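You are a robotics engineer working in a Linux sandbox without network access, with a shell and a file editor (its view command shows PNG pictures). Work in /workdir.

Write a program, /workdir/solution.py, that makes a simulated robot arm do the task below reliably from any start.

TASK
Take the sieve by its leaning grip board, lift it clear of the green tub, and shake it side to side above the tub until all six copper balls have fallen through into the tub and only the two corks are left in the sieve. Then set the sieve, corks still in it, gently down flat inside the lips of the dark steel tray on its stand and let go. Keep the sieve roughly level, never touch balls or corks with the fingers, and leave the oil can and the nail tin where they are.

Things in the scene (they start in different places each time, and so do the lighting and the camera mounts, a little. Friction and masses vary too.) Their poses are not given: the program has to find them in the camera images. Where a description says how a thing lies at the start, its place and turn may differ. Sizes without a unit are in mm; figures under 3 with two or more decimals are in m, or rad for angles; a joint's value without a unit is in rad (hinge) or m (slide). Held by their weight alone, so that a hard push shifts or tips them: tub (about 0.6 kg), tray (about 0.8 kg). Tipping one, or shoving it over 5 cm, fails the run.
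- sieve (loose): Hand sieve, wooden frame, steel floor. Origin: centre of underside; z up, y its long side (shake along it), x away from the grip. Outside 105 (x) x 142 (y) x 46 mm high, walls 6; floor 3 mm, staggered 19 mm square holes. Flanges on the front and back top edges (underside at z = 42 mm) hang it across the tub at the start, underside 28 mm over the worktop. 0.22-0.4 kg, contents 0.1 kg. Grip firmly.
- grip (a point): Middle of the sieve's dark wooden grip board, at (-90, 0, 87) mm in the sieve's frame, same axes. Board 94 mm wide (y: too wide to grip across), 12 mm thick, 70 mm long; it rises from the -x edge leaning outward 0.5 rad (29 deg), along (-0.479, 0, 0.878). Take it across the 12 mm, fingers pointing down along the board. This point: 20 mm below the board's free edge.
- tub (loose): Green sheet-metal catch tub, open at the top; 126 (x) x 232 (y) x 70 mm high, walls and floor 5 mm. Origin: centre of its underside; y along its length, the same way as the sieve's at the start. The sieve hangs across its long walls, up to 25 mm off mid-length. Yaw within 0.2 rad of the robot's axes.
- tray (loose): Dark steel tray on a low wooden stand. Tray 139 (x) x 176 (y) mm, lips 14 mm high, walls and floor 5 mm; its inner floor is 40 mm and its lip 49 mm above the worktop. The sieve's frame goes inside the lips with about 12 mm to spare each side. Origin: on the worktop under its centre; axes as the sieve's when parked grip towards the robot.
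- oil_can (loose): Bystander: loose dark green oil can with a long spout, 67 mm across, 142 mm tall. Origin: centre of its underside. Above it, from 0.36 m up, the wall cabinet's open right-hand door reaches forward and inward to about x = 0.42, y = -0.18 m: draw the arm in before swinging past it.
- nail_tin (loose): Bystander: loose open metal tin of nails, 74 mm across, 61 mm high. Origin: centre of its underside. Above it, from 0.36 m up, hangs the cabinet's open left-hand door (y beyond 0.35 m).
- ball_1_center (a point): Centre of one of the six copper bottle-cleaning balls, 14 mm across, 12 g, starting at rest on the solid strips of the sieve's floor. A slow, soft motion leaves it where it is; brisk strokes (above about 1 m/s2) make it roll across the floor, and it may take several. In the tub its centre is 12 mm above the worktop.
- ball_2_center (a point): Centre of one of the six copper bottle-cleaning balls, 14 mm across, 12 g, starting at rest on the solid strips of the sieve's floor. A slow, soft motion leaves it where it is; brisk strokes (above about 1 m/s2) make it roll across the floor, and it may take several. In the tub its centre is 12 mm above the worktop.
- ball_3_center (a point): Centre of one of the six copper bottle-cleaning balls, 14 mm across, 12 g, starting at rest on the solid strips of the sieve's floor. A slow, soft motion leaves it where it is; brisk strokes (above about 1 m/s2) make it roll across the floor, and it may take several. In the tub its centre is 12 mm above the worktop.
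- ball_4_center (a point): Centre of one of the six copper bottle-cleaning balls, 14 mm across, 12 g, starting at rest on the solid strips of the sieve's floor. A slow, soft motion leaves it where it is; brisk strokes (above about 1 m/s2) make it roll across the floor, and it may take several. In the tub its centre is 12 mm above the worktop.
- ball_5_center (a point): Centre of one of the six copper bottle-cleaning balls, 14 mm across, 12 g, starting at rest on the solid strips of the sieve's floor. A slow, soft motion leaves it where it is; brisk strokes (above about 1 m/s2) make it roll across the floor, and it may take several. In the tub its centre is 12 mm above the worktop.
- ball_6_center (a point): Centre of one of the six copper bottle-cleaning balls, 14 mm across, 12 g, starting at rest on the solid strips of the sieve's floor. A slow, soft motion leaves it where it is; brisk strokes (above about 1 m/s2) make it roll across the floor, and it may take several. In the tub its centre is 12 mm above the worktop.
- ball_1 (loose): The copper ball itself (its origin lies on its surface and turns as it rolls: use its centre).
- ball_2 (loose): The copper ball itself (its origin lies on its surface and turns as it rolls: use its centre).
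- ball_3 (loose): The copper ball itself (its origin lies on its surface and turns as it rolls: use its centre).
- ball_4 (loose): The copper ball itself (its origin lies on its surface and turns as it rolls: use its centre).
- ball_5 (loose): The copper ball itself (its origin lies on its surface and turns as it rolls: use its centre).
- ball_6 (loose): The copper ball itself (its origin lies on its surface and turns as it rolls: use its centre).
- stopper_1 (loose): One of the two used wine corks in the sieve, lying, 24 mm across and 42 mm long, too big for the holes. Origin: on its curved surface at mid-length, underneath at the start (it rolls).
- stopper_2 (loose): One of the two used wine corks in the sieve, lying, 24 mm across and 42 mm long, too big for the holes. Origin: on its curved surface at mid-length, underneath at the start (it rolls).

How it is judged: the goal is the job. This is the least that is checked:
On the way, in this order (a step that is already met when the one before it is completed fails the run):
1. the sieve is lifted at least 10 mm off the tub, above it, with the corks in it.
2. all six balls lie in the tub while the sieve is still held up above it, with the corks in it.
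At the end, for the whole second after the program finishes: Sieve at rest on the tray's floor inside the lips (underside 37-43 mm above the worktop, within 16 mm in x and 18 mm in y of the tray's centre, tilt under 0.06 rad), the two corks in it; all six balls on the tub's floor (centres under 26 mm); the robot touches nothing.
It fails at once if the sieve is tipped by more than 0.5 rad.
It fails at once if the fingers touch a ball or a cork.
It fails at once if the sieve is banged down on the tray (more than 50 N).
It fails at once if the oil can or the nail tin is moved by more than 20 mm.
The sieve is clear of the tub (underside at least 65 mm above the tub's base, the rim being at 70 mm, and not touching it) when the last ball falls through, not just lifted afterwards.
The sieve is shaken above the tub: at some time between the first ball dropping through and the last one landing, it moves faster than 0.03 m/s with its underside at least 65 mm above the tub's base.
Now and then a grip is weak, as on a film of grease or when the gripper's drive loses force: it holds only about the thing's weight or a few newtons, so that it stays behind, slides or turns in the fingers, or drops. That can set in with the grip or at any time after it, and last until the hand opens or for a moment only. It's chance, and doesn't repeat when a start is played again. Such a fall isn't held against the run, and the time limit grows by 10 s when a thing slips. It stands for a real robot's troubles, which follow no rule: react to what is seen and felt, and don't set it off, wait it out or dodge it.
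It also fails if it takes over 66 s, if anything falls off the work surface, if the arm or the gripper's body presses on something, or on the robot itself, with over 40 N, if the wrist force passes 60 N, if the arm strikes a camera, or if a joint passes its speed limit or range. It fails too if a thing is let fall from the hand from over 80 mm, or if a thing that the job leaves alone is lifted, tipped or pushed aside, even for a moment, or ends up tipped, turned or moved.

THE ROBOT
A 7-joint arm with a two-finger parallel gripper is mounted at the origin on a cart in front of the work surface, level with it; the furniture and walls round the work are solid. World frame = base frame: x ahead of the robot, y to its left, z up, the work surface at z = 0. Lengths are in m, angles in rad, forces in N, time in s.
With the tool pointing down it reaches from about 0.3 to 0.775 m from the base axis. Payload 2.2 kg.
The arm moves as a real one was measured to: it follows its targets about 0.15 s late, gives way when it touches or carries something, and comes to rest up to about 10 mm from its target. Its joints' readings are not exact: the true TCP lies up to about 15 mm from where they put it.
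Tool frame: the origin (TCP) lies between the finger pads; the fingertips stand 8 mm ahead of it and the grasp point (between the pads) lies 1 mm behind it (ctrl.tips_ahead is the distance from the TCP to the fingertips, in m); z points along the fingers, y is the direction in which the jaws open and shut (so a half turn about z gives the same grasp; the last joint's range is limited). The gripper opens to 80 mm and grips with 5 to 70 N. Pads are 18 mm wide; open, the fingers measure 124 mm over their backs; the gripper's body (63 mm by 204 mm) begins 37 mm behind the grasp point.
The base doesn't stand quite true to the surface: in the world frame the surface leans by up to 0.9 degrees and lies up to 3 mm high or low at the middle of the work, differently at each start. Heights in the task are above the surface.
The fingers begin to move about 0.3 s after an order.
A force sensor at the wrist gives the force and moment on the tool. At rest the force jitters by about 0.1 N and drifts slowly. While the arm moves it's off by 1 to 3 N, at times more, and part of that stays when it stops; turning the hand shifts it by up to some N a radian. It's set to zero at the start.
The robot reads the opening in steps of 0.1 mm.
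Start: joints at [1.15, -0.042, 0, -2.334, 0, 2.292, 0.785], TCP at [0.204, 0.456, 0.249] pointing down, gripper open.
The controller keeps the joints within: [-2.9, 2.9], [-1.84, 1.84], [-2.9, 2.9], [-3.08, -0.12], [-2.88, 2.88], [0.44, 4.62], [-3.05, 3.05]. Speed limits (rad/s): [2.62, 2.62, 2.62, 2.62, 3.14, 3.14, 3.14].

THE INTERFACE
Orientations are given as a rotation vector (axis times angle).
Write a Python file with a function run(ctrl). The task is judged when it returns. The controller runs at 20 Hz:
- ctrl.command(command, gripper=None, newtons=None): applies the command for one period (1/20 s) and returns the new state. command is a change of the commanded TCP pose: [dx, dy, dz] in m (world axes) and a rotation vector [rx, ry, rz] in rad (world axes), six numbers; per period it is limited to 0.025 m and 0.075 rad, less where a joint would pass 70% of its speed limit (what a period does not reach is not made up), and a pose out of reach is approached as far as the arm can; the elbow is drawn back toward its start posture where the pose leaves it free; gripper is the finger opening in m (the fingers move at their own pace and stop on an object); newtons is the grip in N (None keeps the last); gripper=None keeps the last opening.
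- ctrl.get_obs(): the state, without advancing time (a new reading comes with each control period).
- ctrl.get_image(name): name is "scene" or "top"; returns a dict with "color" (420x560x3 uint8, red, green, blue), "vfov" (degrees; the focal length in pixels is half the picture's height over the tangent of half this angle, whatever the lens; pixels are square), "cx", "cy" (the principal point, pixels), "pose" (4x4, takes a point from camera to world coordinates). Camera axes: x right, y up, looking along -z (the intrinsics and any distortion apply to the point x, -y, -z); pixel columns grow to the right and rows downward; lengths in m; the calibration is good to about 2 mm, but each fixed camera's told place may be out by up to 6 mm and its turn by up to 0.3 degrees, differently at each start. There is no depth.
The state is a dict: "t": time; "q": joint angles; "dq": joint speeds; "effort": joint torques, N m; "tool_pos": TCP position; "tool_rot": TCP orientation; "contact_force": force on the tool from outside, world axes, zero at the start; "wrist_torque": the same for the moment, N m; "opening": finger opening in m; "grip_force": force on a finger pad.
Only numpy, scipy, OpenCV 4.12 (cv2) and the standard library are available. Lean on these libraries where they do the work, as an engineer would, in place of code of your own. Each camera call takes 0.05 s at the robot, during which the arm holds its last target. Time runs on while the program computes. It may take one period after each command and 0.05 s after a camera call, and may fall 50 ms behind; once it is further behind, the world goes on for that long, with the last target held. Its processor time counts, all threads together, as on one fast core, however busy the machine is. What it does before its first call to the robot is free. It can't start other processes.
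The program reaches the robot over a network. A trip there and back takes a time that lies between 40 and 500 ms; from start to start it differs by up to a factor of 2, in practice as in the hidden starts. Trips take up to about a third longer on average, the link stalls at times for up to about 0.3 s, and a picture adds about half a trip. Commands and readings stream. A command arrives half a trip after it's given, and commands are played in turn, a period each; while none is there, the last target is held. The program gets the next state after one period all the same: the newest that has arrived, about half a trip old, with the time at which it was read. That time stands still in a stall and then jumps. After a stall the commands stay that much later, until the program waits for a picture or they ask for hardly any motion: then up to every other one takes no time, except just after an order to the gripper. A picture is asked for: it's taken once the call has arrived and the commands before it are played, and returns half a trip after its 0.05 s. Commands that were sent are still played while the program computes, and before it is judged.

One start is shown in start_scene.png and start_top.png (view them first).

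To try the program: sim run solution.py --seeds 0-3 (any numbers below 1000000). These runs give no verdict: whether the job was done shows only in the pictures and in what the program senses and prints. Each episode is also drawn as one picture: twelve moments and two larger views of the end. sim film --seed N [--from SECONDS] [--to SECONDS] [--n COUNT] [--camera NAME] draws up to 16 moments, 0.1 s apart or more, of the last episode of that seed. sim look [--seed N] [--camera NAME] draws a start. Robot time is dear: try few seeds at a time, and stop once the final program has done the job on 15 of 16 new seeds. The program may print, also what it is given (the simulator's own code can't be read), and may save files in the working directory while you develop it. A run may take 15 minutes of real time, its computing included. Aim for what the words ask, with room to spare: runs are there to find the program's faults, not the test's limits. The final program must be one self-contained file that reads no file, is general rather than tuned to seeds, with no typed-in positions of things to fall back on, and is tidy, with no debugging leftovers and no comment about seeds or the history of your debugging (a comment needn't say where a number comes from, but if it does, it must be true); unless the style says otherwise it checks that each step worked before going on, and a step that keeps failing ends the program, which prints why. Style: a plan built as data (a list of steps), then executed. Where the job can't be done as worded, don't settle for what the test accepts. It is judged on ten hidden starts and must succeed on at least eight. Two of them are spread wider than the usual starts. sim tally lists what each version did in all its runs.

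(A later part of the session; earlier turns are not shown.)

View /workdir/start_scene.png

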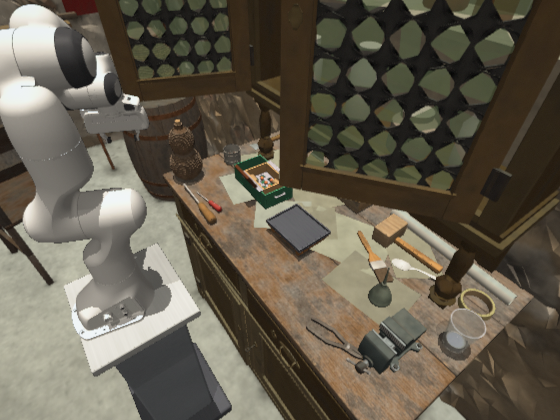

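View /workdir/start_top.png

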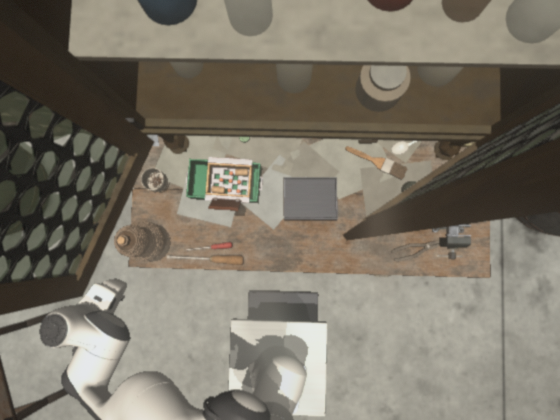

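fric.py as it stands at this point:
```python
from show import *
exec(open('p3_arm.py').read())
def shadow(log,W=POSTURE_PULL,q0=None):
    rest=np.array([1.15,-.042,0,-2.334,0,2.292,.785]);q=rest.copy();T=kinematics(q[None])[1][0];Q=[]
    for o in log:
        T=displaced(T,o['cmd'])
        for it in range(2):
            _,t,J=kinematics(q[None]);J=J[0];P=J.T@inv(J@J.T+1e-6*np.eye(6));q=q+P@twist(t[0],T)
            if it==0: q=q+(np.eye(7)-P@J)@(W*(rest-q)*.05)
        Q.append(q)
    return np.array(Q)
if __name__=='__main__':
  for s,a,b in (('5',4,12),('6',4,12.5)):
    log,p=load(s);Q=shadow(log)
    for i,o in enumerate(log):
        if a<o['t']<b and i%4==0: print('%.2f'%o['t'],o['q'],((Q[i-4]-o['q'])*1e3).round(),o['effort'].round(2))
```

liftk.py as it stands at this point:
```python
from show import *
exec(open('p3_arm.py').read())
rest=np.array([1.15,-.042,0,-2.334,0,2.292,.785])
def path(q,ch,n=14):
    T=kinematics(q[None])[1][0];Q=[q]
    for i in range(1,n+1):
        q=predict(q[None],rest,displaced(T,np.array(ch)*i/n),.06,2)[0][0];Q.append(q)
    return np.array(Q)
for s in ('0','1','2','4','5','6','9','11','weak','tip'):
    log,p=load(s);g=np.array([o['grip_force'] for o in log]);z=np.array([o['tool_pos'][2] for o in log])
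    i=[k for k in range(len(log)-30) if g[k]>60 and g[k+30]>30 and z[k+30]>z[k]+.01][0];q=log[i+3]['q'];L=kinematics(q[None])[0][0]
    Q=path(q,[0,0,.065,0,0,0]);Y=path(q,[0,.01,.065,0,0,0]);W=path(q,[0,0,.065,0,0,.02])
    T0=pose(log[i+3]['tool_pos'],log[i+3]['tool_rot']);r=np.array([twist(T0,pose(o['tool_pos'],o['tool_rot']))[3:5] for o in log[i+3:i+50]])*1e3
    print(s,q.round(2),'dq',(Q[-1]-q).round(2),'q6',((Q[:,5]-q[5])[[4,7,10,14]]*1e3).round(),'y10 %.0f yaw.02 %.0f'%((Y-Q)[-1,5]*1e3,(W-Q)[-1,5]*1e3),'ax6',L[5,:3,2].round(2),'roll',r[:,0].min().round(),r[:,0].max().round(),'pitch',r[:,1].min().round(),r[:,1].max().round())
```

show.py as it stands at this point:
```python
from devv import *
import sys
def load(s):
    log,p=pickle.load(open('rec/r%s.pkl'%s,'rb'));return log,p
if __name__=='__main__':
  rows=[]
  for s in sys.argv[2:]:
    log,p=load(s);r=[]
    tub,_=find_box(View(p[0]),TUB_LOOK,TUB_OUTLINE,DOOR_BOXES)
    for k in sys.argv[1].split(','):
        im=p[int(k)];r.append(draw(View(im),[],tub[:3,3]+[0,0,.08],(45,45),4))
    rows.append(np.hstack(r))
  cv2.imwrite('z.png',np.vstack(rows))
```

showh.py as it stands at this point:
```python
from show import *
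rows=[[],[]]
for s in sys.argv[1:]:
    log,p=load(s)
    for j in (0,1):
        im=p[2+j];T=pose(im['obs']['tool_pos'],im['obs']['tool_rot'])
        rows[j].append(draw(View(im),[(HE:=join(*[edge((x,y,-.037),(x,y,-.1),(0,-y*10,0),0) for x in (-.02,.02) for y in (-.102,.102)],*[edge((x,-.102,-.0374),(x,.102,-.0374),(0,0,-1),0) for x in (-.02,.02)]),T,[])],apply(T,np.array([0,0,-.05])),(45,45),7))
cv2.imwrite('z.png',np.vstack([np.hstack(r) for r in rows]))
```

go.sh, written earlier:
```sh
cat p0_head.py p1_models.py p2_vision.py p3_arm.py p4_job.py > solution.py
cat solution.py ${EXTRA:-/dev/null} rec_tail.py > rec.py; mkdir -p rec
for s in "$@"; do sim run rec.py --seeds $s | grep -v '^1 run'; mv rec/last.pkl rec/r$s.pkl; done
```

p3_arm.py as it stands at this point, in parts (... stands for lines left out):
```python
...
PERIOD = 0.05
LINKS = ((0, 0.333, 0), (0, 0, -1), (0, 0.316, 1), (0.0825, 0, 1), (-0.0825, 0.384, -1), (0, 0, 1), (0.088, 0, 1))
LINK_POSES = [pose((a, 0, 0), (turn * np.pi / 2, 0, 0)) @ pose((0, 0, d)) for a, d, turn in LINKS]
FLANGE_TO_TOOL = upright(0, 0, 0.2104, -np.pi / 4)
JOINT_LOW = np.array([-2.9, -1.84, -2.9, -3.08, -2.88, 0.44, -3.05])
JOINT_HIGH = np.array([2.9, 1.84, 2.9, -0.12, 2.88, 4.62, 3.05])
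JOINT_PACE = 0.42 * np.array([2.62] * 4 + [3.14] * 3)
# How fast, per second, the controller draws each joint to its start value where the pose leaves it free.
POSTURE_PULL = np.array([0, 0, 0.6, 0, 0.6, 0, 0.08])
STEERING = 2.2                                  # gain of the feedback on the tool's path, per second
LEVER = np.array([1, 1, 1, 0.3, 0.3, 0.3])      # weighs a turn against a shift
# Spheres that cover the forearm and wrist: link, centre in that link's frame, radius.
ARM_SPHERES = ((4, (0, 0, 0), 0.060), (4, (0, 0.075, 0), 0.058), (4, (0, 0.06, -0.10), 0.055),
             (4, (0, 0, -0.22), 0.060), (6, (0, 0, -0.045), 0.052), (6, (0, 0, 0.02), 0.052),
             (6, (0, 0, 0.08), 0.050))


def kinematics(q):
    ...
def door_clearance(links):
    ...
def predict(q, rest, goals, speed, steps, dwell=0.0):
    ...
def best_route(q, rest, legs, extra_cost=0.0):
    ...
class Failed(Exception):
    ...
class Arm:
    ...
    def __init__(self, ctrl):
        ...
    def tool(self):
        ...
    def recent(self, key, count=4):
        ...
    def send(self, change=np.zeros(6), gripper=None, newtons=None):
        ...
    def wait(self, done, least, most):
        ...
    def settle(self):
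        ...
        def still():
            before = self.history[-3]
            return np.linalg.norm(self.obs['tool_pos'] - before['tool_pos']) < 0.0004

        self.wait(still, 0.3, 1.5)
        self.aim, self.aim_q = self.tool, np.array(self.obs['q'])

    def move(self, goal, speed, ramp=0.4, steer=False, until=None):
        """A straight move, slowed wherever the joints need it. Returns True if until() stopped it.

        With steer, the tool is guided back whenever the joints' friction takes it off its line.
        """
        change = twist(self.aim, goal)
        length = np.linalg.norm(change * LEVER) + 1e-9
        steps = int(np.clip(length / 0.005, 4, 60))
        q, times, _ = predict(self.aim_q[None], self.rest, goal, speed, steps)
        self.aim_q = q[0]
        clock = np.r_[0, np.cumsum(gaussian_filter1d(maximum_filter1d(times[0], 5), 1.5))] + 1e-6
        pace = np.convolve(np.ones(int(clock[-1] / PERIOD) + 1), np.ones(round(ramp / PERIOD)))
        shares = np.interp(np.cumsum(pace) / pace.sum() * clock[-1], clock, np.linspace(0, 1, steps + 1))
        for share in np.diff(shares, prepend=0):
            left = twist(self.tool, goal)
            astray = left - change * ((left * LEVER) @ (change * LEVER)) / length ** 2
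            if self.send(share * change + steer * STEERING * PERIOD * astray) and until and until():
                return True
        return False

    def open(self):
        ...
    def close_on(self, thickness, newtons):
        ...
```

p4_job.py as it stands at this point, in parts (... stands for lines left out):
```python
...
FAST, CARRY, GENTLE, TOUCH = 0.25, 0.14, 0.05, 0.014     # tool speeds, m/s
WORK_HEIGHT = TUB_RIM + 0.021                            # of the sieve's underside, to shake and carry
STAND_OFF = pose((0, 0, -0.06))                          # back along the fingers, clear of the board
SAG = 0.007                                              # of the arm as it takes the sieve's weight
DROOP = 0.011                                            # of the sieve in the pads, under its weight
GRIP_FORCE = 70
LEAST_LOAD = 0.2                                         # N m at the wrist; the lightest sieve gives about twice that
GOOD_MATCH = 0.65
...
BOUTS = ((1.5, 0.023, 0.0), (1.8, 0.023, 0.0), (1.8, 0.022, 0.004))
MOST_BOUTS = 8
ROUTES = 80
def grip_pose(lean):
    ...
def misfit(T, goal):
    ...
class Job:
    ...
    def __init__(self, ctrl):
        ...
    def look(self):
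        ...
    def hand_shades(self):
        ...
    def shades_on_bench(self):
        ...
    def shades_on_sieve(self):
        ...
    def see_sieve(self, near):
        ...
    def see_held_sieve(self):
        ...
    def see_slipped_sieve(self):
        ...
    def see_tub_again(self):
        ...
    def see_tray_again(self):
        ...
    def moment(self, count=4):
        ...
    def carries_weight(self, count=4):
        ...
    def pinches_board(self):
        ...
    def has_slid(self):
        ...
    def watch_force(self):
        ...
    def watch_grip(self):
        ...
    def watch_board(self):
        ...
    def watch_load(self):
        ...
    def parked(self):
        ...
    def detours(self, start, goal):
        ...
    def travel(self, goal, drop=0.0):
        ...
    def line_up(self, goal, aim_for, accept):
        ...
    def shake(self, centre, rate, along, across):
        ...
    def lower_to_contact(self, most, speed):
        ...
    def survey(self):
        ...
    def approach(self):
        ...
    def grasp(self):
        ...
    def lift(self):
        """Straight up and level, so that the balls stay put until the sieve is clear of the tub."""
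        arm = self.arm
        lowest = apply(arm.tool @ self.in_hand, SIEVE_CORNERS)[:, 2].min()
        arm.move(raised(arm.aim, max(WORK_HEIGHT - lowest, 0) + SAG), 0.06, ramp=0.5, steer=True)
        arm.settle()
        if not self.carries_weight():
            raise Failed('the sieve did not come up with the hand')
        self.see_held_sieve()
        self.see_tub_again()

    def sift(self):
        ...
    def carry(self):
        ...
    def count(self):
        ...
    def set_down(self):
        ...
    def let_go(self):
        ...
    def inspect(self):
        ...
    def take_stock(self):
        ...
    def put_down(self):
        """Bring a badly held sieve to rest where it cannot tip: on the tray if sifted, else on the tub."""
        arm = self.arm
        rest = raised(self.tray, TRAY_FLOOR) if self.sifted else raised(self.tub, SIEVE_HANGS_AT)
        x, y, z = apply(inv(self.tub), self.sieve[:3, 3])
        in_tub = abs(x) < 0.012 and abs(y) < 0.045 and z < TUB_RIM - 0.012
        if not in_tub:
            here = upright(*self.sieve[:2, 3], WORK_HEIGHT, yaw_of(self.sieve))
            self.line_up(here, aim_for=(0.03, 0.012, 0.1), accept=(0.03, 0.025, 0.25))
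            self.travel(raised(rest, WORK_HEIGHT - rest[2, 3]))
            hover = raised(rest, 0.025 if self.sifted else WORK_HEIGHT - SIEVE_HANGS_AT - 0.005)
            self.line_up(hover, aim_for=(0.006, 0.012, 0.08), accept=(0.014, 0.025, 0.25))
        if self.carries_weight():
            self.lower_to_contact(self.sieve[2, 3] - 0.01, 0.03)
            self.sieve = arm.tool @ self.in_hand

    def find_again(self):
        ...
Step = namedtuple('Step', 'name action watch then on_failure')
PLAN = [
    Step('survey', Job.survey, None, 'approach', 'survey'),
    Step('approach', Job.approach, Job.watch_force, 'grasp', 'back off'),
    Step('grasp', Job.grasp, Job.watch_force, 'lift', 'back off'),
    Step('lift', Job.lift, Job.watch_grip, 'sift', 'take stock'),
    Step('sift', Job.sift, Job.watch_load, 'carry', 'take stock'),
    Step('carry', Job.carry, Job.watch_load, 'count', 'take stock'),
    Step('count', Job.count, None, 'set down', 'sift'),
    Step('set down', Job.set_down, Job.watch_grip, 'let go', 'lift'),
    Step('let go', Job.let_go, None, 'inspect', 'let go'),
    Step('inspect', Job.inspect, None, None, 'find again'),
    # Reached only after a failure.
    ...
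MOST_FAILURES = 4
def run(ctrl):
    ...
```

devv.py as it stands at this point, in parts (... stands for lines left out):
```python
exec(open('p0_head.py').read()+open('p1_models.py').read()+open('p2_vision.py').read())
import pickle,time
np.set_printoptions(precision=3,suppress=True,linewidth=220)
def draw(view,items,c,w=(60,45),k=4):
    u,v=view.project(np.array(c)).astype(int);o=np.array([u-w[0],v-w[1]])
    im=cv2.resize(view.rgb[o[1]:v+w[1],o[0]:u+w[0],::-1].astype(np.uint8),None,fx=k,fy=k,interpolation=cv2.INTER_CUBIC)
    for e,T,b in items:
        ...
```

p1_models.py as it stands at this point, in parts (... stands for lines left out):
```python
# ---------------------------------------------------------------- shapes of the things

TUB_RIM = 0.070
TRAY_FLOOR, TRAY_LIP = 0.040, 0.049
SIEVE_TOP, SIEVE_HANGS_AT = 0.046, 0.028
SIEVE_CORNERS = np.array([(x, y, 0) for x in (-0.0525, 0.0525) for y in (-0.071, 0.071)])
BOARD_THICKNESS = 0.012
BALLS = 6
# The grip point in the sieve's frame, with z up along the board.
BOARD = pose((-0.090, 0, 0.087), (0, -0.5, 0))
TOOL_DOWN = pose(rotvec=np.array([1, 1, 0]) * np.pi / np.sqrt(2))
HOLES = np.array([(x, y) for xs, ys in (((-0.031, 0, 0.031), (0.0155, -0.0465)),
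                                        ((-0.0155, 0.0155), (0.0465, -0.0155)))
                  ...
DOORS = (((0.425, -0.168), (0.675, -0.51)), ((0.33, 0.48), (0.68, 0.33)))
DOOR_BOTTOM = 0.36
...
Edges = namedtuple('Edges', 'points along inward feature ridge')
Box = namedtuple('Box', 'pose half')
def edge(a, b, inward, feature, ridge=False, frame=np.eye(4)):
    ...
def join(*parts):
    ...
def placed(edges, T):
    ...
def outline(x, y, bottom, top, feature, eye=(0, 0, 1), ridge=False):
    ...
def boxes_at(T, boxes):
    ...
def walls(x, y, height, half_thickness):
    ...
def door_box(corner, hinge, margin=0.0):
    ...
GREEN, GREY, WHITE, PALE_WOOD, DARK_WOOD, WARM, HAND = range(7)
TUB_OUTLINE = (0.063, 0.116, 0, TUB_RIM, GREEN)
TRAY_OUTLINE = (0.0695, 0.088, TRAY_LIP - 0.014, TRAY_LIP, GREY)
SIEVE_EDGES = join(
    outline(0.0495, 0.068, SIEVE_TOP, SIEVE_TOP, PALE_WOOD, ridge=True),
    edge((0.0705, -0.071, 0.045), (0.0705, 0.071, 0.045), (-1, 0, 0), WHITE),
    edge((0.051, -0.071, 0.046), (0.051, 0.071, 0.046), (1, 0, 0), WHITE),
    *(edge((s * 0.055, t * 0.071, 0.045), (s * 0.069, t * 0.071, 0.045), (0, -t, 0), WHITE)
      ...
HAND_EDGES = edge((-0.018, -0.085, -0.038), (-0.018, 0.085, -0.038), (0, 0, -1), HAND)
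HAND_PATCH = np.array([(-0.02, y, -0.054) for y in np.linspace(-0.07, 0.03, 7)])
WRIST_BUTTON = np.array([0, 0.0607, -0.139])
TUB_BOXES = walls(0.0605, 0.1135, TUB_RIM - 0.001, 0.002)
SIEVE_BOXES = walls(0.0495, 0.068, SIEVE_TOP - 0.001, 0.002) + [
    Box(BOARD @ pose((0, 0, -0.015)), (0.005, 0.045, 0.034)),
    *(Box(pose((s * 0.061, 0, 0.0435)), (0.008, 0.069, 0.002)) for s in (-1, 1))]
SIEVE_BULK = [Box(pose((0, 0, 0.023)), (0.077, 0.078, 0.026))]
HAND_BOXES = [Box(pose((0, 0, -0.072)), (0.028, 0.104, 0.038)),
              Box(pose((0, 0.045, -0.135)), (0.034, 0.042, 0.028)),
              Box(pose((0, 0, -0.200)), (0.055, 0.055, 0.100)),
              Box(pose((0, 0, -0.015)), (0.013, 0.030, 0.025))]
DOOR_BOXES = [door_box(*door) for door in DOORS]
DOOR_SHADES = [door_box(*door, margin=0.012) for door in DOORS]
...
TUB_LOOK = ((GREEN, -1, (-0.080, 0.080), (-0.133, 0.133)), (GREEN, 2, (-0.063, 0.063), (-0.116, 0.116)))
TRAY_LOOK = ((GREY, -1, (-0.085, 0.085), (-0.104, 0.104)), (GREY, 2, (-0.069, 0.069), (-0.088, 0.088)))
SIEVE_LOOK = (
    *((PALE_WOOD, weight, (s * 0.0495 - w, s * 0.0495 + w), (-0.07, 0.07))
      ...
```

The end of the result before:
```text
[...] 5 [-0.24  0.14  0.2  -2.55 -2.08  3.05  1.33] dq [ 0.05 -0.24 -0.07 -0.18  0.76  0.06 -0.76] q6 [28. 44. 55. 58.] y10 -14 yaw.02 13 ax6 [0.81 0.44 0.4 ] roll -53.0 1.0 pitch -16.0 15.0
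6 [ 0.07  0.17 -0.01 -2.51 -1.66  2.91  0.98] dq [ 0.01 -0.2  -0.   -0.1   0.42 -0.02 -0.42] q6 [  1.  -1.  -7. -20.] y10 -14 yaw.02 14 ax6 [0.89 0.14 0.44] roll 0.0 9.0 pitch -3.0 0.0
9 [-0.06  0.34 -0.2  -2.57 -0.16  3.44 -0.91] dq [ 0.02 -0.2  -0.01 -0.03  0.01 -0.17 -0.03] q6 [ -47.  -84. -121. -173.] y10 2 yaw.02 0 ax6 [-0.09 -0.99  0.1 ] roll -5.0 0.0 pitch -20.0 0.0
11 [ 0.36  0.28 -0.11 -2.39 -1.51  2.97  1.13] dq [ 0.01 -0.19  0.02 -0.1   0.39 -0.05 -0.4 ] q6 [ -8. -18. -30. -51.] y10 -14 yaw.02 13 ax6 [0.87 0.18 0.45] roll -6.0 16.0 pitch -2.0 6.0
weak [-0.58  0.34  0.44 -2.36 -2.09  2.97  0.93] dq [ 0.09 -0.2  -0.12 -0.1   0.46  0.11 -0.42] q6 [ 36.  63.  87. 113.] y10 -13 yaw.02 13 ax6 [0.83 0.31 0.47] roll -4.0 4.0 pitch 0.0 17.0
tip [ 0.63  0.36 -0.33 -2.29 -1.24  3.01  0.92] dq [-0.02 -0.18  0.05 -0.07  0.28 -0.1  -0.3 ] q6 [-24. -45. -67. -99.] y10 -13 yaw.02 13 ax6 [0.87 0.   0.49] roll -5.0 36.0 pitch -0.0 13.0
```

```bash
cd /workdir; cat > fric2.py <<'E'
from fric import *
for s in ('0','1','2','4','5','6','9','11'):
    log,p=load(s);q=np.array([o['q'] for o in log]);dq=np.array([o['dq'] for o in log]);tau=np.array([o['effort'][5] for o in log]);M=np.array([o['wrist_torque'] for o in log]);g=np.array([o['grip_force'] for o in log])
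    L,T,J=kinematics(q);z6=L[:,5,:3,2];G=np.array([0,0,9.81])
    f1=np.sum(z6*np.cross(T[:,:3,2],G),1);f2=np.sum(z6*np.cross(L[:,6,:3,3]-L[:,5,:3,3],G),1)
    c=T[:,:3,3]+T[:,:3,1]*.037+T[:,:3,2]*.1;f3=np.sum(z6*np.cross(c-L[:,5,:3,3],G),1)*(g>30)
    acc=np.gradient(dq,axis=0)
    m=(abs(dq[:,5])>.008)&(abs(dq[:,5])<.15)&(abs(acc).max(1)<.1)
    A=np.c_[f1,f2,f3,np.sign(dq[:,5]),dq[:,5]][m];x=np.linalg.lstsq(A,tau[m],rcond=None)[0]
    Q=shadow(log);e=np.roll(Q[:,5],2)-q[:,5];res=tau-np.c_[f1,f2,f3]@x[:3]
    st=(abs(dq[:,5])<.004)&(g<1);de=e[6:]-e[:-6];dr=res[6:]-res[:-6];ok=st[6:]&st[:-6]&(abs(de)>.004)
    print(s,x,'rms %.2f'%np.std(A@x-tau[m]),m.sum(),'K',np.median(dr[ok]/de[ok]).round(1),ok.sum(),'dq noise',np.std(dq[st,5]).round(4))
E
python3 fric2.py
```

```text
0 [0.176 2.819 0.323 0.816 0.411] rms 0.26 241 K 1.5 67 dq noise 0.0016
1 [0.203 2.934 0.306 0.807 0.738] rms 0.21 327 K 28.9 68 dq noise 0.0012
2 [ 0.269  2.941  0.199  0.908 -0.335] rms 0.18 273 K 23.2 26 dq noise 0.0011
4 [ 0.216  2.894  0.223  0.913 -0.484] rms 0.13 254 K 4.8 23 dq noise 0.0012
5 [0.273 3.08  0.139 0.808 0.863] rms 0.20 380 K 29.5 39 dq noise 0.0012
6 [0.157 2.773 0.39  0.855 0.545] rms 0.16 191 K 4.4 19 dq noise 0.0012
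9 [ 0.232  2.807  0.247  0.798 -0.177] rms 0.19 185 K 14.9 22 dq noise 0.0012
11 [ 0.209  2.953  0.29   0.903 -0.459] rms 0.17 210 K 12.6 26 dq noise 0.0011
```

```bash
cd /workdir; python3 - <<'E'
s=open('p3_arm.py').read()
s=s.replace("# Spheres that cover","""# Joint 6: stiffness (N m/rad), dry friction (N m), and the mass moments beyond it, along the
# tool (kg m) and at joint 7 (kg).
WRIST_STIFFNESS, WRIST_FRICTION, WRIST_MASSES = 35, 0.85, (0.21, 2.9)
# Spheres that cover""")
s=s.replace("def move(self, goal, speed, ramp=0.4, steer=False, until=None):","""def wrist_slack(self, goal, load_place, load_mass):
        \"\"\"The extra command that brings joint 6 to the point of giving way, for a loaded move to goal.

        Friction holds that joint still over about 0.05 rad of command when it reverses, which would
        tilt the tool by as much. Its torque tells where in that band it stands.
        \"\"\"
        q = np.array(self.obs['q'])[None]
        (links,), (tool,), (J,) = kinematics(q)
        halfway = displaced(tool, twist(tool, goal) / 2)
        direction = np.sign(predict(q, self.rest, halfway, 0.06, 6)[0][0, 5] - q[0, 5])
        axis, hub = links[5, :3, 2], links[5, :3, 3]
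        masses = (WRIST_MASSES[0] * tool[:3, 2] + WRIST_MASSES[1] * (links[6, :3, 3] - hub)
                  + load_mass * (load_place - hub))
        gives_at = axis @ np.cross(masses, (0, 0, 9.81)) + direction * WRIST_FRICTION
        return J[:, 5] * np.clip((gives_at - self.recent('effort')[5]) / WRIST_STIFFNESS, -0.06, 0.06)

    def move(self, goal, speed, ramp=0.4, steer=False, slack=np.zeros(6), until=None):""")
s=s.replace("takes it off its line.\n","takes it off its line.\n        slack is an extra command, given while the move gathers speed.\n")
s=s.replace('''        for share in np.diff(shares, prepend=0):
''','''        for tick, share in enumerate(np.diff(shares, prepend=0)):
''').replace("            if self.send(share * change + steer * STEERING * PERIOD * astray) and until and until():","""            extra = steer * STEERING * PERIOD * astray + (tick < ramp_ticks) * slack / ramp_ticks
            if self.send(share * change + extra) and until and until():""")
s=s.replace("        pace = np.convolve(np.ones(int(clock[-1] / PERIOD) + 1), np.ones(round(ramp / PERIOD)))","        ramp_ticks = round(ramp / PERIOD)\n        pace = np.convolve(np.ones(int(clock[-1] / PERIOD) + 1), np.ones(ramp_ticks))")
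open('p3_arm.py','w').write(s)
s=open('p4_job.py').read()
s=s.replace('''        arm.move(raised(arm.aim, max(WORK_HEIGHT - lowest, 0) + SAG), 0.06, ramp=0.5, steer=True)
''','''        goal = raised(arm.aim, max(WORK_HEIGHT - lowest, 0) + SAG)
        slack = arm.wrist_slack(goal, self.sieve[:3, 3], SIEVE_MASS)
        arm.move(goal, GENTLE, ramp=0.5, steer=True, slack=slack)
''')
s=s.replace('''            here = upright(*self.sieve[:2, 3], WORK_HEIGHT, yaw_of(self.sieve))
''','''            here = upright(*self.sieve[:2, 3], WORK_HEIGHT, yaw_of(self.sieve))
            if not self.sifted and abs(y) < 0.05:
                here = raised(self.tub, WORK_HEIGHT)
''')
open('p4_job.py','w').write(s)
s=open('p1_models.py').read()
s=s.replace("BOARD_THICKNESS =","SIEVE_MASS = 0.38       # kg, typical, with its contents\nBOARD_THICKNESS =")
open('p1_models.py','w').write(s)
E
EXTRA=trace.py bash go.sh 5 2 12; python3 liftk.py | grep -E '^(5|2) ' | sed 's/.*roll/roll/'; python3 show.py 2,4,6,8 5 2 12
```

View /workdir/z.png

```text
seed 5: ran (32.36 s, 0.46 s of it while the program computed)
  peaks (forces smoothed over 0.04 s; joint_speed as a share of its limit): {'wrist_N': 5.08, 'joint_speed': 0.33}
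  printed:
       lean 0.06 hand [-4.282  2.303 -6.   ] q [ 0.227 -0.13  -0.258 -2.774 -1.648  3.     0.9  ]
       off [ 1.666 -0.051 -0.25 ] F [-0.368  0.02  -1.047]
       lift t=12.1 [ 0.     0.     0.088 -0.01   0.015 -0.018] load 0.52 balls 0 tcp on board [-1.598  5.433 -2.494]
       sift t=19.7 2 2 [-0.001  0.001  0.088  0.001  0.01  -0.011]
       set down t=28.5 [ 0.003  0.001  0.041  0.004 -0.01   0.005] load 0.06 balls 0 tcp on board [1.446 7.25  0.378]
    The sieve is on the tray; 6 of 6 balls show in the tub.
       inspect t=31.0 [0.004 0.002 0.04  0.007 0.001 0.012] load 0.00 balls 0 tcp on board [ 1.173 18.814 50.797]
seed 5 drawn, picture: /workdir/pics/film_33_5.png
seed 2: ran (37.6 s, 0.42 s of it while the program computed)
  peaks (forces smoothed over 0.04 s; joint_speed as a share of its limit): {'wrist_N': 7.75, 'joint_speed': 0.35}
  printed:
       lean -0.00 hand [ 0.086  3.289 -5.5  ] q [ 0.536  0.171 -0.17  -2.417 -1.081  2.871  0.774]
       off [ 1.832  0.728 -1.796] F [-0.314  0.028 -1.027]
       lift t=11.8 [-0.006  0.004  0.083  0.016  0.021  0.005] load 0.63 balls 5 tcp on board [-0.929  1.713 -2.029]
       sift t=20.8 2 2 [-0.006 -0.003  0.091 -0.     0.021  0.013]
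       set down t=33.4 [ 0.005  0.001  0.036  0.006 -0.025  0.   ] load -0.26 balls 0 tcp on board [-3.928  2.862 -5.859]
    The sieve is on the tray; 6 of 6 balls show in the tub.
       inspect t=36.2 [ 0.005  0.001  0.036  0.012 -0.006  0.001] load 0.03 balls 0 tcp on board [-9.156  7.085 42.758]
seed 2 drawn, picture: /workdir/pics/film_34_2.png
seed 12: ran (37.56 s, 0.44 s of it while the program computed)
  peaks (forces smoothed over 0.04 s; joint_speed as a share of its limit): {'wrist_N': 5.45, 'joint_speed': 0.44}
  printed:
       lean -0.13 hand [0. 0. 0.] q [ 1.265 -0.474 -1.702 -2.666 -1.79   2.977  0.514]
       off [-0.739  0.382 -1.66 ] F [-0.115  0.758  2.68 ]
       lift t=14.8 [-0.01  -0.027  0.089 -0.014  0.007 -0.019] load 0.55 balls 1 tcp on board [ 3.939 -1.38  -3.546]
       sift t=24.0 2 2 [-0.    -0.004  0.092  0.018  0.001 -0.006]
       set down t=33.8 [ 0.003  0.001  0.036 -0.007 -0.013 -0.002] load -0.31 balls 0 tcp on board [ 3.502 -0.398 -2.726]
    The sieve is on the tray; 6 of 6 balls show in the tub.
       inspect t=36.2 [ 0.004  0.001  0.036 -0.006 -0.017 -0.003] load -0.01 balls 0 tcp on board [ 3.593 -0.725 47.945]
seed 12 drawn, picture: /workdir/pics/film_35_12.png
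roll -0.0 10.0 pitch -0.0 11.0
roll -36.0 1.0 pitch -11.0 20.0
```

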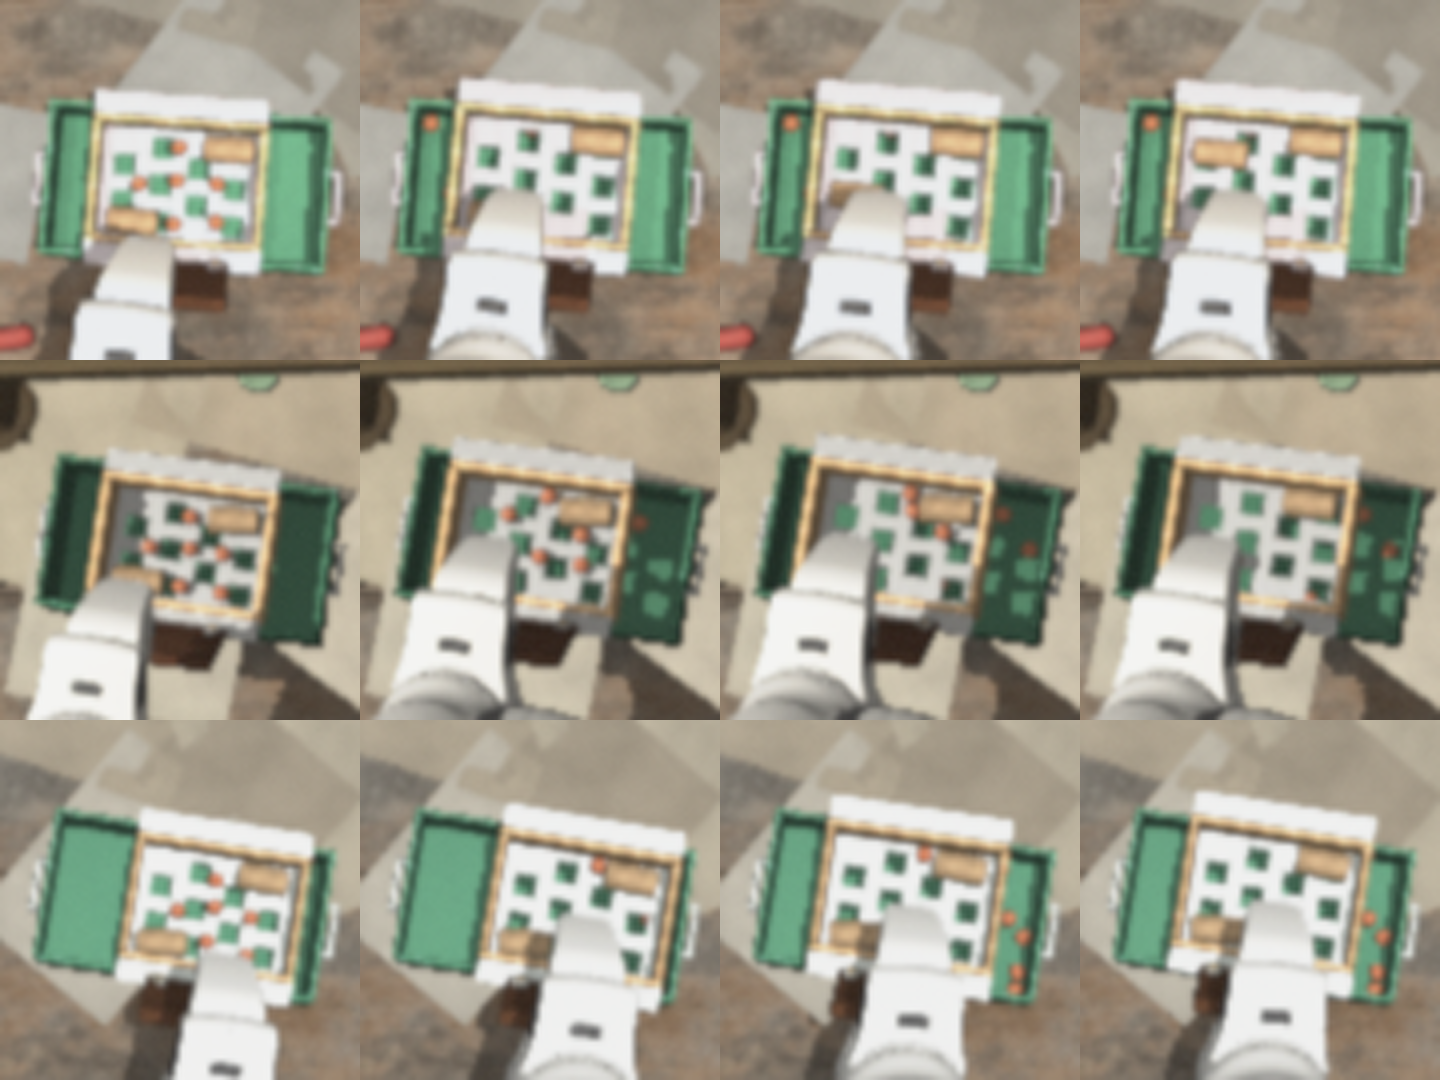

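```bash
cd /workdir; cat > fric3.py <<'E'
from fric import *
s=sys.argv[1];a,b=map(float,sys.argv[2:4]);log,p=load(s);Q=shadow(log);T0=None
for i,o in enumerate(log):
    if a<o['t']<b and i%2==0:
        T=pose(o['tool_pos'],o['tool_rot']);T0=T if T0 is None else T0
        print('%.2f'%o['t'],o['q'],((Q[i-2]-o['q'])*1e3).round(),o['effort'][4:].round(2),(twist(T0,T)*1e3).round(),(o['cmd']*1e3).round(1))
E
python3 fric3.py 5 9.1 11.6; python3 fric3.py 12 11.5 14.4;python3 showh.py 12 5 2
```

View /workdir/z.png

```text
9.19 [-0.238  0.137  0.2   -2.554 -2.076  3.047  1.335] [ 27.   4. -32.   8.   6.   7. -16.] [ 1.1   1.35 -0.28] [0. 0. 0. 0. 0. 0.] [0. 0. 0. 0. 0. 0.]
9.28 [-0.242  0.137  0.205 -2.554 -2.076  3.047  1.334] [ 28.   4. -32.   8.   7.   7. -16.] [ 1.12  1.32 -0.29] [ 0. -0.  0.  0. -0.  0.] [-0.3  0.3  0.6 -0.5  0.7  0.7]
9.28 [-0.242  0.137  0.205 -2.554 -2.076  3.047  1.334] [ 27.  -0. -31.   3.  20.   8. -31.] [ 1.12  1.32 -0.29] [ 0. -0.  0.  0. -0.  0.] [-0.3  0.3  1.  -0.5  0.7  0.7]
9.49 [-0.252  0.137  0.214 -2.554 -2.076  3.047  1.333] [ 37.  -8. -41.  -3.  41.  10. -52.] [ 1.35  1.37 -0.33] [ 0. -0.  0.  1. -0.  0.] [-0.3  0.3  1.5 -0.6  0.8  0.7]
9.59 [-0.256  0.137  0.217 -2.554 -2.075  3.047  1.33 ] [ 42. -19. -47. -11.  70.  13. -80.] [ 1.86  1.56 -0.39] [ 0. -0.  0.  0. -0.  3.] [-0.3  0.3  2.  -0.5  0.8  0.6]
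9.69 [-0.257  0.137  0.219 -2.555 -2.065  3.047  1.318] [  47.  -33.  -54.  -21.   99.   18. -109.] [ 1.86  1.78 -0.39] [ 1.  0.  1. -1.  1.  4.] [-0.4  0.3  2.5 -0.4  0.7  0.4]
9.79 [-0.258  0.137  0.219 -2.556 -2.042  3.047  1.294] [  51.  -51.  -61.  -34.  127.   24. -138.] [ 1.83  2.1  -0.39] [ 1.  1.  1. -2.  4.  4.] [-0.1 -0.3  2.5 -2.7 -0.9 -0.9]
9.89 [-0.258  0.137  0.219 -2.558 -2.01   3.047  1.261] [  55.  -70.  -67.  -46.  143.   23. -154.] [ 1.88  2.49 -0.43] [ 2.  2.  1. -3.  9.  4.] [-0.1 -0.4  2.5 -2.6 -1.3 -0.9]
9.98 [-0.257  0.132  0.219 -2.563 -1.971  3.047  1.223] [  59.  -84.  -73.  -54.  148.   22. -161.] [ 1.81  2.7  -0.42] [ 3.  3.  3. -6. 13.  4.] [-0.2 -0.5  2.5 -2.4 -1.8 -0.9]
10.08 [-0.258  0.122  0.219 -2.573 -1.924  3.047  1.176] [  62.  -94.  -79.  -57.  139.   21. -153.] [ 1.81  2.65 -0.35] [ 2.  3.  5. -9. 17.  3.] [-0.2 -0.6  2.4 -2.1 -2.3 -0.8]
10.19 [-0.258  0.107  0.218 -2.585 -1.875  3.047  1.127] [  65.  -99.  -84.  -57.  122.   21. -137.] [ 1.82  2.69 -0.34] [  2.   4.   9. -13.  20.   3.] [-0.2 -0.7  2.4 -1.7 -2.7 -0.8]
10.29 [-0.258  0.088  0.216 -2.597 -1.836  3.048  1.085] [  67.  -99.  -87.  -56.  109.   21. -125.] [ 1.82  2.75 -0.35] [  2.   3.  13. -18.  18.   1.] [-0.2 -0.7  2.4 -1.2 -2.7 -0.6]
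10.38 [-0.258  0.071  0.212 -2.608 -1.807  3.049  1.055] [  69. -100.  -88.  -56.  105.   21. -121.] [ 1.83  2.79 -0.33] [  1.   1.  18. -23.  15.  -1.] [-0.1 -0.5  2.4 -0.6 -2.4 -0.4]
10.49 [-0.258  0.047  0.205 -2.623 -1.773  3.052  1.017] [  71.  -93.  -87.  -52.   99.   20. -114.] [ 1.9   2.8  -0.35] [  1.  -2.  24. -28.  10.  -3.] [-0.1 -0.2  2.4 -0.  -1.9 -0.2]
10.58 [-0.258  0.028  0.2   -2.633 -1.749  3.055  0.991] [  73.  -92.  -86.  -52.  109.   20. -122.] [ 1.96  2.83 -0.38] [  0.  -4.  29. -32.   5.  -5.] [-0.   0.   2.4  0.4 -1.4  0. ]
10.68 [-0.257  0.008  0.194 -2.644 -1.722  3.058  0.962] [  74.  -90.  -84.  -53.  124.   20. -136.] [ 2.01  2.86 -0.37] [  0.  -5.  34. -34.  -0.  -7.] [ 0.   0.2  2.4  0.8 -0.8  0.2]
10.78 [-0.253 -0.01   0.187 -2.655 -1.691  3.062  0.93 ] [  73.  -89.  -80.  -54.  145.   19. -154.] [ 2.1   2.9  -0.39] [ -0.  -6.  39. -35.  -5.  -8.] [ 0.   0.4  1.9  1.  -0.3  0.4]
10.88 [-0.247 -0.028  0.18  -2.666 -1.653  3.065  0.893] [  71.  -86.  -74.  -55.  158.   18. -165.] [ 2.15  2.95 -0.4 ] [ -0.  -7.  44. -36.  -8.  -9.] [0.  0.4 1.4 1.  0.1 0.5]
10.99 [-0.24  -0.047  0.172 -2.678 -1.603  3.069  0.844] [  67.  -79.  -68.  -52.  152.   17. -159.] [ 2.15  3.02 -0.36] [ -0.  -6.  50. -35. -10.  -9.] [0.  0.4 0.9 1.  0.4 0.5]
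11.09 [-0.232 -0.063  0.166 -2.69  -1.552  3.071  0.795] [  62.  -70.  -62.  -47.  138.   16. -145.] [ 2.09  3.08 -0.36] [  0.  -6.  54. -34. -11.  -9.] [0.  0.4 0.5 0.9 0.6 0.5]
11.19 [-0.224 -0.078  0.16  -2.701 -1.503  3.072  0.749] [  55.  -60.  -55.  -40.  117.   16. -124.] [ 2.07  3.13 -0.34] [ -0.  -5.  58. -34. -11.  -9.] [0. 0. 0. 0. 0. 0.]
11.29 [-0.216 -0.09   0.155 -2.711 -1.462  3.072  0.71 ] [ 45. -49. -47. -32.  84.  17. -93.] [ 2.05  3.18 -0.33] [ -0.  -4.  61. -34. -11.  -8.] [0. 0. 0. 0. 0. 0.]
11.38 [-0.21  -0.097  0.151 -2.718 -1.432  3.072  0.682] [ 36. -42. -40. -25.  55.  17. -65.] [ 2.03  3.23 -0.32] [ -1.  -4.  62. -33.  -9.  -7.] [0. 0. 0. 0. 0. 0.]
11.48 [-0.206 -0.102  0.148 -2.723 -1.413  3.072  0.664] [ 28. -37. -33. -20.  36.  17. -47.] [ 1.99  3.24 -0.29] [ -2.  -3.  63. -33.  -8.  -6.] [0. 0. 0. 0. 0. 0.]
11.58 [-0.204 -0.103  0.147 -2.726 -1.407  3.072  0.658] [ 22. -36. -28. -18.  31.  18. -42.] [ 2.1   3.28 -0.35] [ -2.  -3.  63. -33.  -6.  -6.] [0. 0. 0. 0. 0. 0.]
11.56 [ 1.45  -0.888 -1.88  -2.566 -2.005  2.664  0.526] [ -79. -268.   47.  -14.  -36. -205. -138.] [-0.    1.87 -0.19] [0. 0. 0. 0. 0. 0.] [0. 0. 0. 0. 0. 0.]
11.66 [ 1.45  -0.888 -1.88  -2.565 -2.005  2.664  0.526] [ -80. -269.   47.  -15.  -36. -207. -139.] [ 0.06  1.84 -0.17] [ 0. -0.  0.  0. -1. -0.] [0. 0. 0. 0. 0. 0.]
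11.76 [ 1.45  -0.89  -1.88  -2.564 -2.006  2.664  0.526] [ -80. -270.   48.  -16.  -35. -208. -140.] [ 0.08  1.83 -0.19] [ 1. -0.  0.  1. -2. -0.] [0. 0. 0. 0. 0. 0.]
11.85 [ 1.45  -0.891 -1.879 -2.563 -2.007  2.664  0.526] [ -81. -270.   48.  -17.  -35. -210. -140.] [ 0.07  1.83 -0.18] [ 1. -0.  0.  1. -3. -1.] [0. 0. 0. 0. 0. 0.]
11.95 [ 1.45  -0.892 -1.879 -2.563 -2.008  2.664  0.526] [ -82. -271.   48.  -18.  -34. -211. -141.] [ 0.24  1.8  -0.14] [ 1. -0.  1.  1. -4.  0.] [0. 0. 0. 0. 0. 0.]
12.06 [ 1.45  -0.892 -1.879 -2.563 -2.01   2.664  0.526] [ -82. -272.   48.  -18.  -32. -212. -142.] [ 0.29  1.8  -0.11] [ 1. -0.  1. -0. -5.  2.] [0. 0. 0. 0. 0. 0.]
12.16 [ 1.45  -0.892 -1.879 -2.563 -2.011  2.664  0.526] [ -83. -274.   49.  -18.  -32. -213. -143.] [ 0.24  1.79 -0.14] [ 1. -0.  1. -0. -5.  2.] [0. 0. 0. 0. 0. 0.]
12.26 [ 1.45  -0.892 -1.879 -2.563 -2.011  2.664  0.526] [ -83. -275.   49.  -18.  -32. -214. -143.] [ 0.25  1.81 -0.12] [ 1. -0.  1. -0. -5.  2.] [-0.2  0.3  0.7  1.  -0.2  0.9]
12.36 [ 1.45  -0.892 -1.879 -2.563 -2.011  2.664  0.526] [ -86. -276.   52.  -20.  -28. -213. -147.] [ 0.3   1.89 -0.14] [ 1. -0.  1. -0. -5.  2.] [-0.2  0.3  1.2  1.  -0.2  0.9]
12.46 [ 1.45  -0.892 -1.879 -2.563 -2.011  2.664  0.526] [ -90. -275.   57.  -23.  -21. -212. -152.] [ 0.51  2.16 -0.21] [ 1. -0.  1. -0. -5.  2.] [-0.2  0.3  1.7  1.  -0.2  0.9]
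12.55 [ 1.45  -0.892 -1.879 -2.563 -2.011  2.664  0.526] [ -96. -272.   65.  -27.  -10. -211. -157.] [ 0.87  2.47 -0.22] [ 1. -0.  1. -1. -5.  3.] [-0.2  0.3  2.2  1.  -0.2  0.9]
12.66 [ 1.45  -0.892 -1.878 -2.563 -2.011  2.664  0.525] [-103. -268.   75.  -31.    5. -209. -165.] [ 1.47  2.9  -0.3 ] [ 2.  0.  1. -1. -6.  3.] [-0.2  0.3  2.7  1.  -0.1  0.8]
12.76 [ 1.45  -0.892 -1.875 -2.563 -2.009  2.664  0.525] [-111. -262.   86.  -37.   21. -207. -173.] [ 1.79  3.23 -0.43] [ 2.  1.  2. -0. -8.  4.] [-0.3 -0.1  2.5 -0.2  0.6 -0. ]
12.86 [ 1.449 -0.892 -1.868 -2.563 -1.996  2.664  0.52 ] [-119. -254.   94.  -41.   28. -207. -175.] [ 1.73  3.38 -0.44] [ 3.  3.  5.  4. -7.  4.] [-0.3 -0.3  2.5 -0.5  0.7 -0. ]
12.88 [ 1.448 -0.892 -1.866 -2.564 -1.993  2.664  0.518] [-128. -245.  107.  -46.   45. -206. -182.] [ 1.71  3.38 -0.45] [ 3.  3.  5.  5. -7.  5.] [-0.4 -0.4  2.5 -0.9  0.6 -0.1]
13.06 [ 1.43  -0.892 -1.839 -2.569 -1.955  2.664  0.493] [-120. -235.   96.  -47.   27. -205. -166.] [ 1.46  3.36 -0.38] [ 5.  5. 14. 14. -8.  5.] [-0.6 -0.6  2.5 -1.6  0.7 -0.1]
13.16 [ 1.418 -0.892 -1.827 -2.573 -1.94   2.664  0.48 ] [-119. -224.  100.  -48.   32. -203. -162.] [ 1.71  3.72 -0.43] [ 5.  4. 17. 17. -8.  4.] [-0.6 -0.6  2.4 -2.   0.8 -0. ]
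13.26 [ 1.403 -0.889 -1.813 -2.579 -1.92   2.664  0.465] [-117. -213.  104.  -48.   33. -201. -156.] [ 1.7   3.98 -0.43] [ 4.  3. 21. 19. -7.  3.] [-0.5 -0.5  2.4 -2.3  0.7  0.1]
13.36 [ 1.387 -0.883 -1.796 -2.585 -1.897  2.664  0.449] [-113. -207.  103.  -48.   30. -199. -148.] [ 1.66  4.19 -0.42] [ 3.  2. 26. 19. -5.  1.] [-0.5 -0.4  2.4 -2.4  0.6  0.2]
13.46 [ 1.37  -0.872 -1.776 -2.593 -1.872  2.664  0.433] [-107. -204.  101.  -46.   26. -197. -141.] [ 1.68  4.31 -0.41] [ 3.  1. 31. 15. -4.  0.] [-0.4 -0.3  2.4 -2.2  0.4  0.3]
13.56 [ 1.353 -0.858 -1.755 -2.6   -1.847  2.668  0.418] [-100. -205.   97.  -44.   21. -197. -134.] [ 1.67  4.29 -0.4 ] [ 2.  0. 36. 10. -3.  0.] [-0.3 -0.1  2.4 -1.7  0.2  0.4]
13.66 [ 1.336 -0.841 -1.735 -2.607 -1.822  2.673  0.404] [ -94. -208.   94.  -41.   16. -198. -128.] [ 1.68  4.27 -0.42] [ 1. -1. 42.  6. -2.  1.] [-0.2 -0.   2.2 -1.2  0.1  0.4]
13.76 [ 1.319 -0.823 -1.714 -2.614 -1.796  2.679  0.39 ] [ -86. -212.   89.  -37.   10. -199. -121.] [ 1.7   4.28 -0.4 ] [-0. -1. 47.  1. -1.  2.] [-0.1  0.   1.7 -0.7  0.   0.3]
13.86 [ 1.303 -0.806 -1.694 -2.621 -1.77   2.686  0.376] [ -77. -216.   81.  -33.    1. -198. -112.] [ 1.69  4.28 -0.4 ] [-1. -2. 52. -4.  1.  3.] [ 0.   0.1  1.2 -0.2 -0.1  0.2]
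13.96 [ 1.289 -0.789 -1.675 -2.626 -1.745  2.693  0.363] [ -67. -220.   71.  -28.  -11. -197. -102.] [ 1.67  4.26 -0.41] [-2. -2. 56. -7.  2.  3.] [ 0.1  0.1  0.7  0.3 -0.3  0.1]
14.06 [ 1.277 -0.773 -1.66  -2.631 -1.725  2.701  0.352] [ -56. -224.   60.  -24.  -23. -195.  -92.] [ 1.67  4.25 -0.4 ] [ -2.  -2.  60. -10.   3.   4.] [ 0.2  0.1  0.2  0.7 -0.4  0. ]
14.16 [ 1.268 -0.759 -1.649 -2.634 -1.708  2.709  0.345] [ -47. -226.   50.  -19.  -34. -192.  -83.] [ 1.66  4.26 -0.4 ] [ -3.  -2.  62. -13.   4.   5.] [0. 0. 0. 0. 0. 0.]
14.26 [ 1.264 -0.746 -1.643 -2.636 -1.697  2.718  0.341] [ -42. -227.   43.  -17.  -42. -190.  -76.] [ 1.66  4.28 -0.38] [ -3.  -2.  63. -14.   5.   5.] [0. 0. 0. 0. 0. 0.]
14.36 [ 1.263 -0.735 -1.642 -2.636 -1.691  2.727  0.34 ] [ -41. -227.   41.  -16.  -45. -189.  -73.] [ 1.71  4.28 -0.37] [ -4.  -2.  64. -14.   5.   5.] [0. 0. 0. 0. 0. 0.]
```

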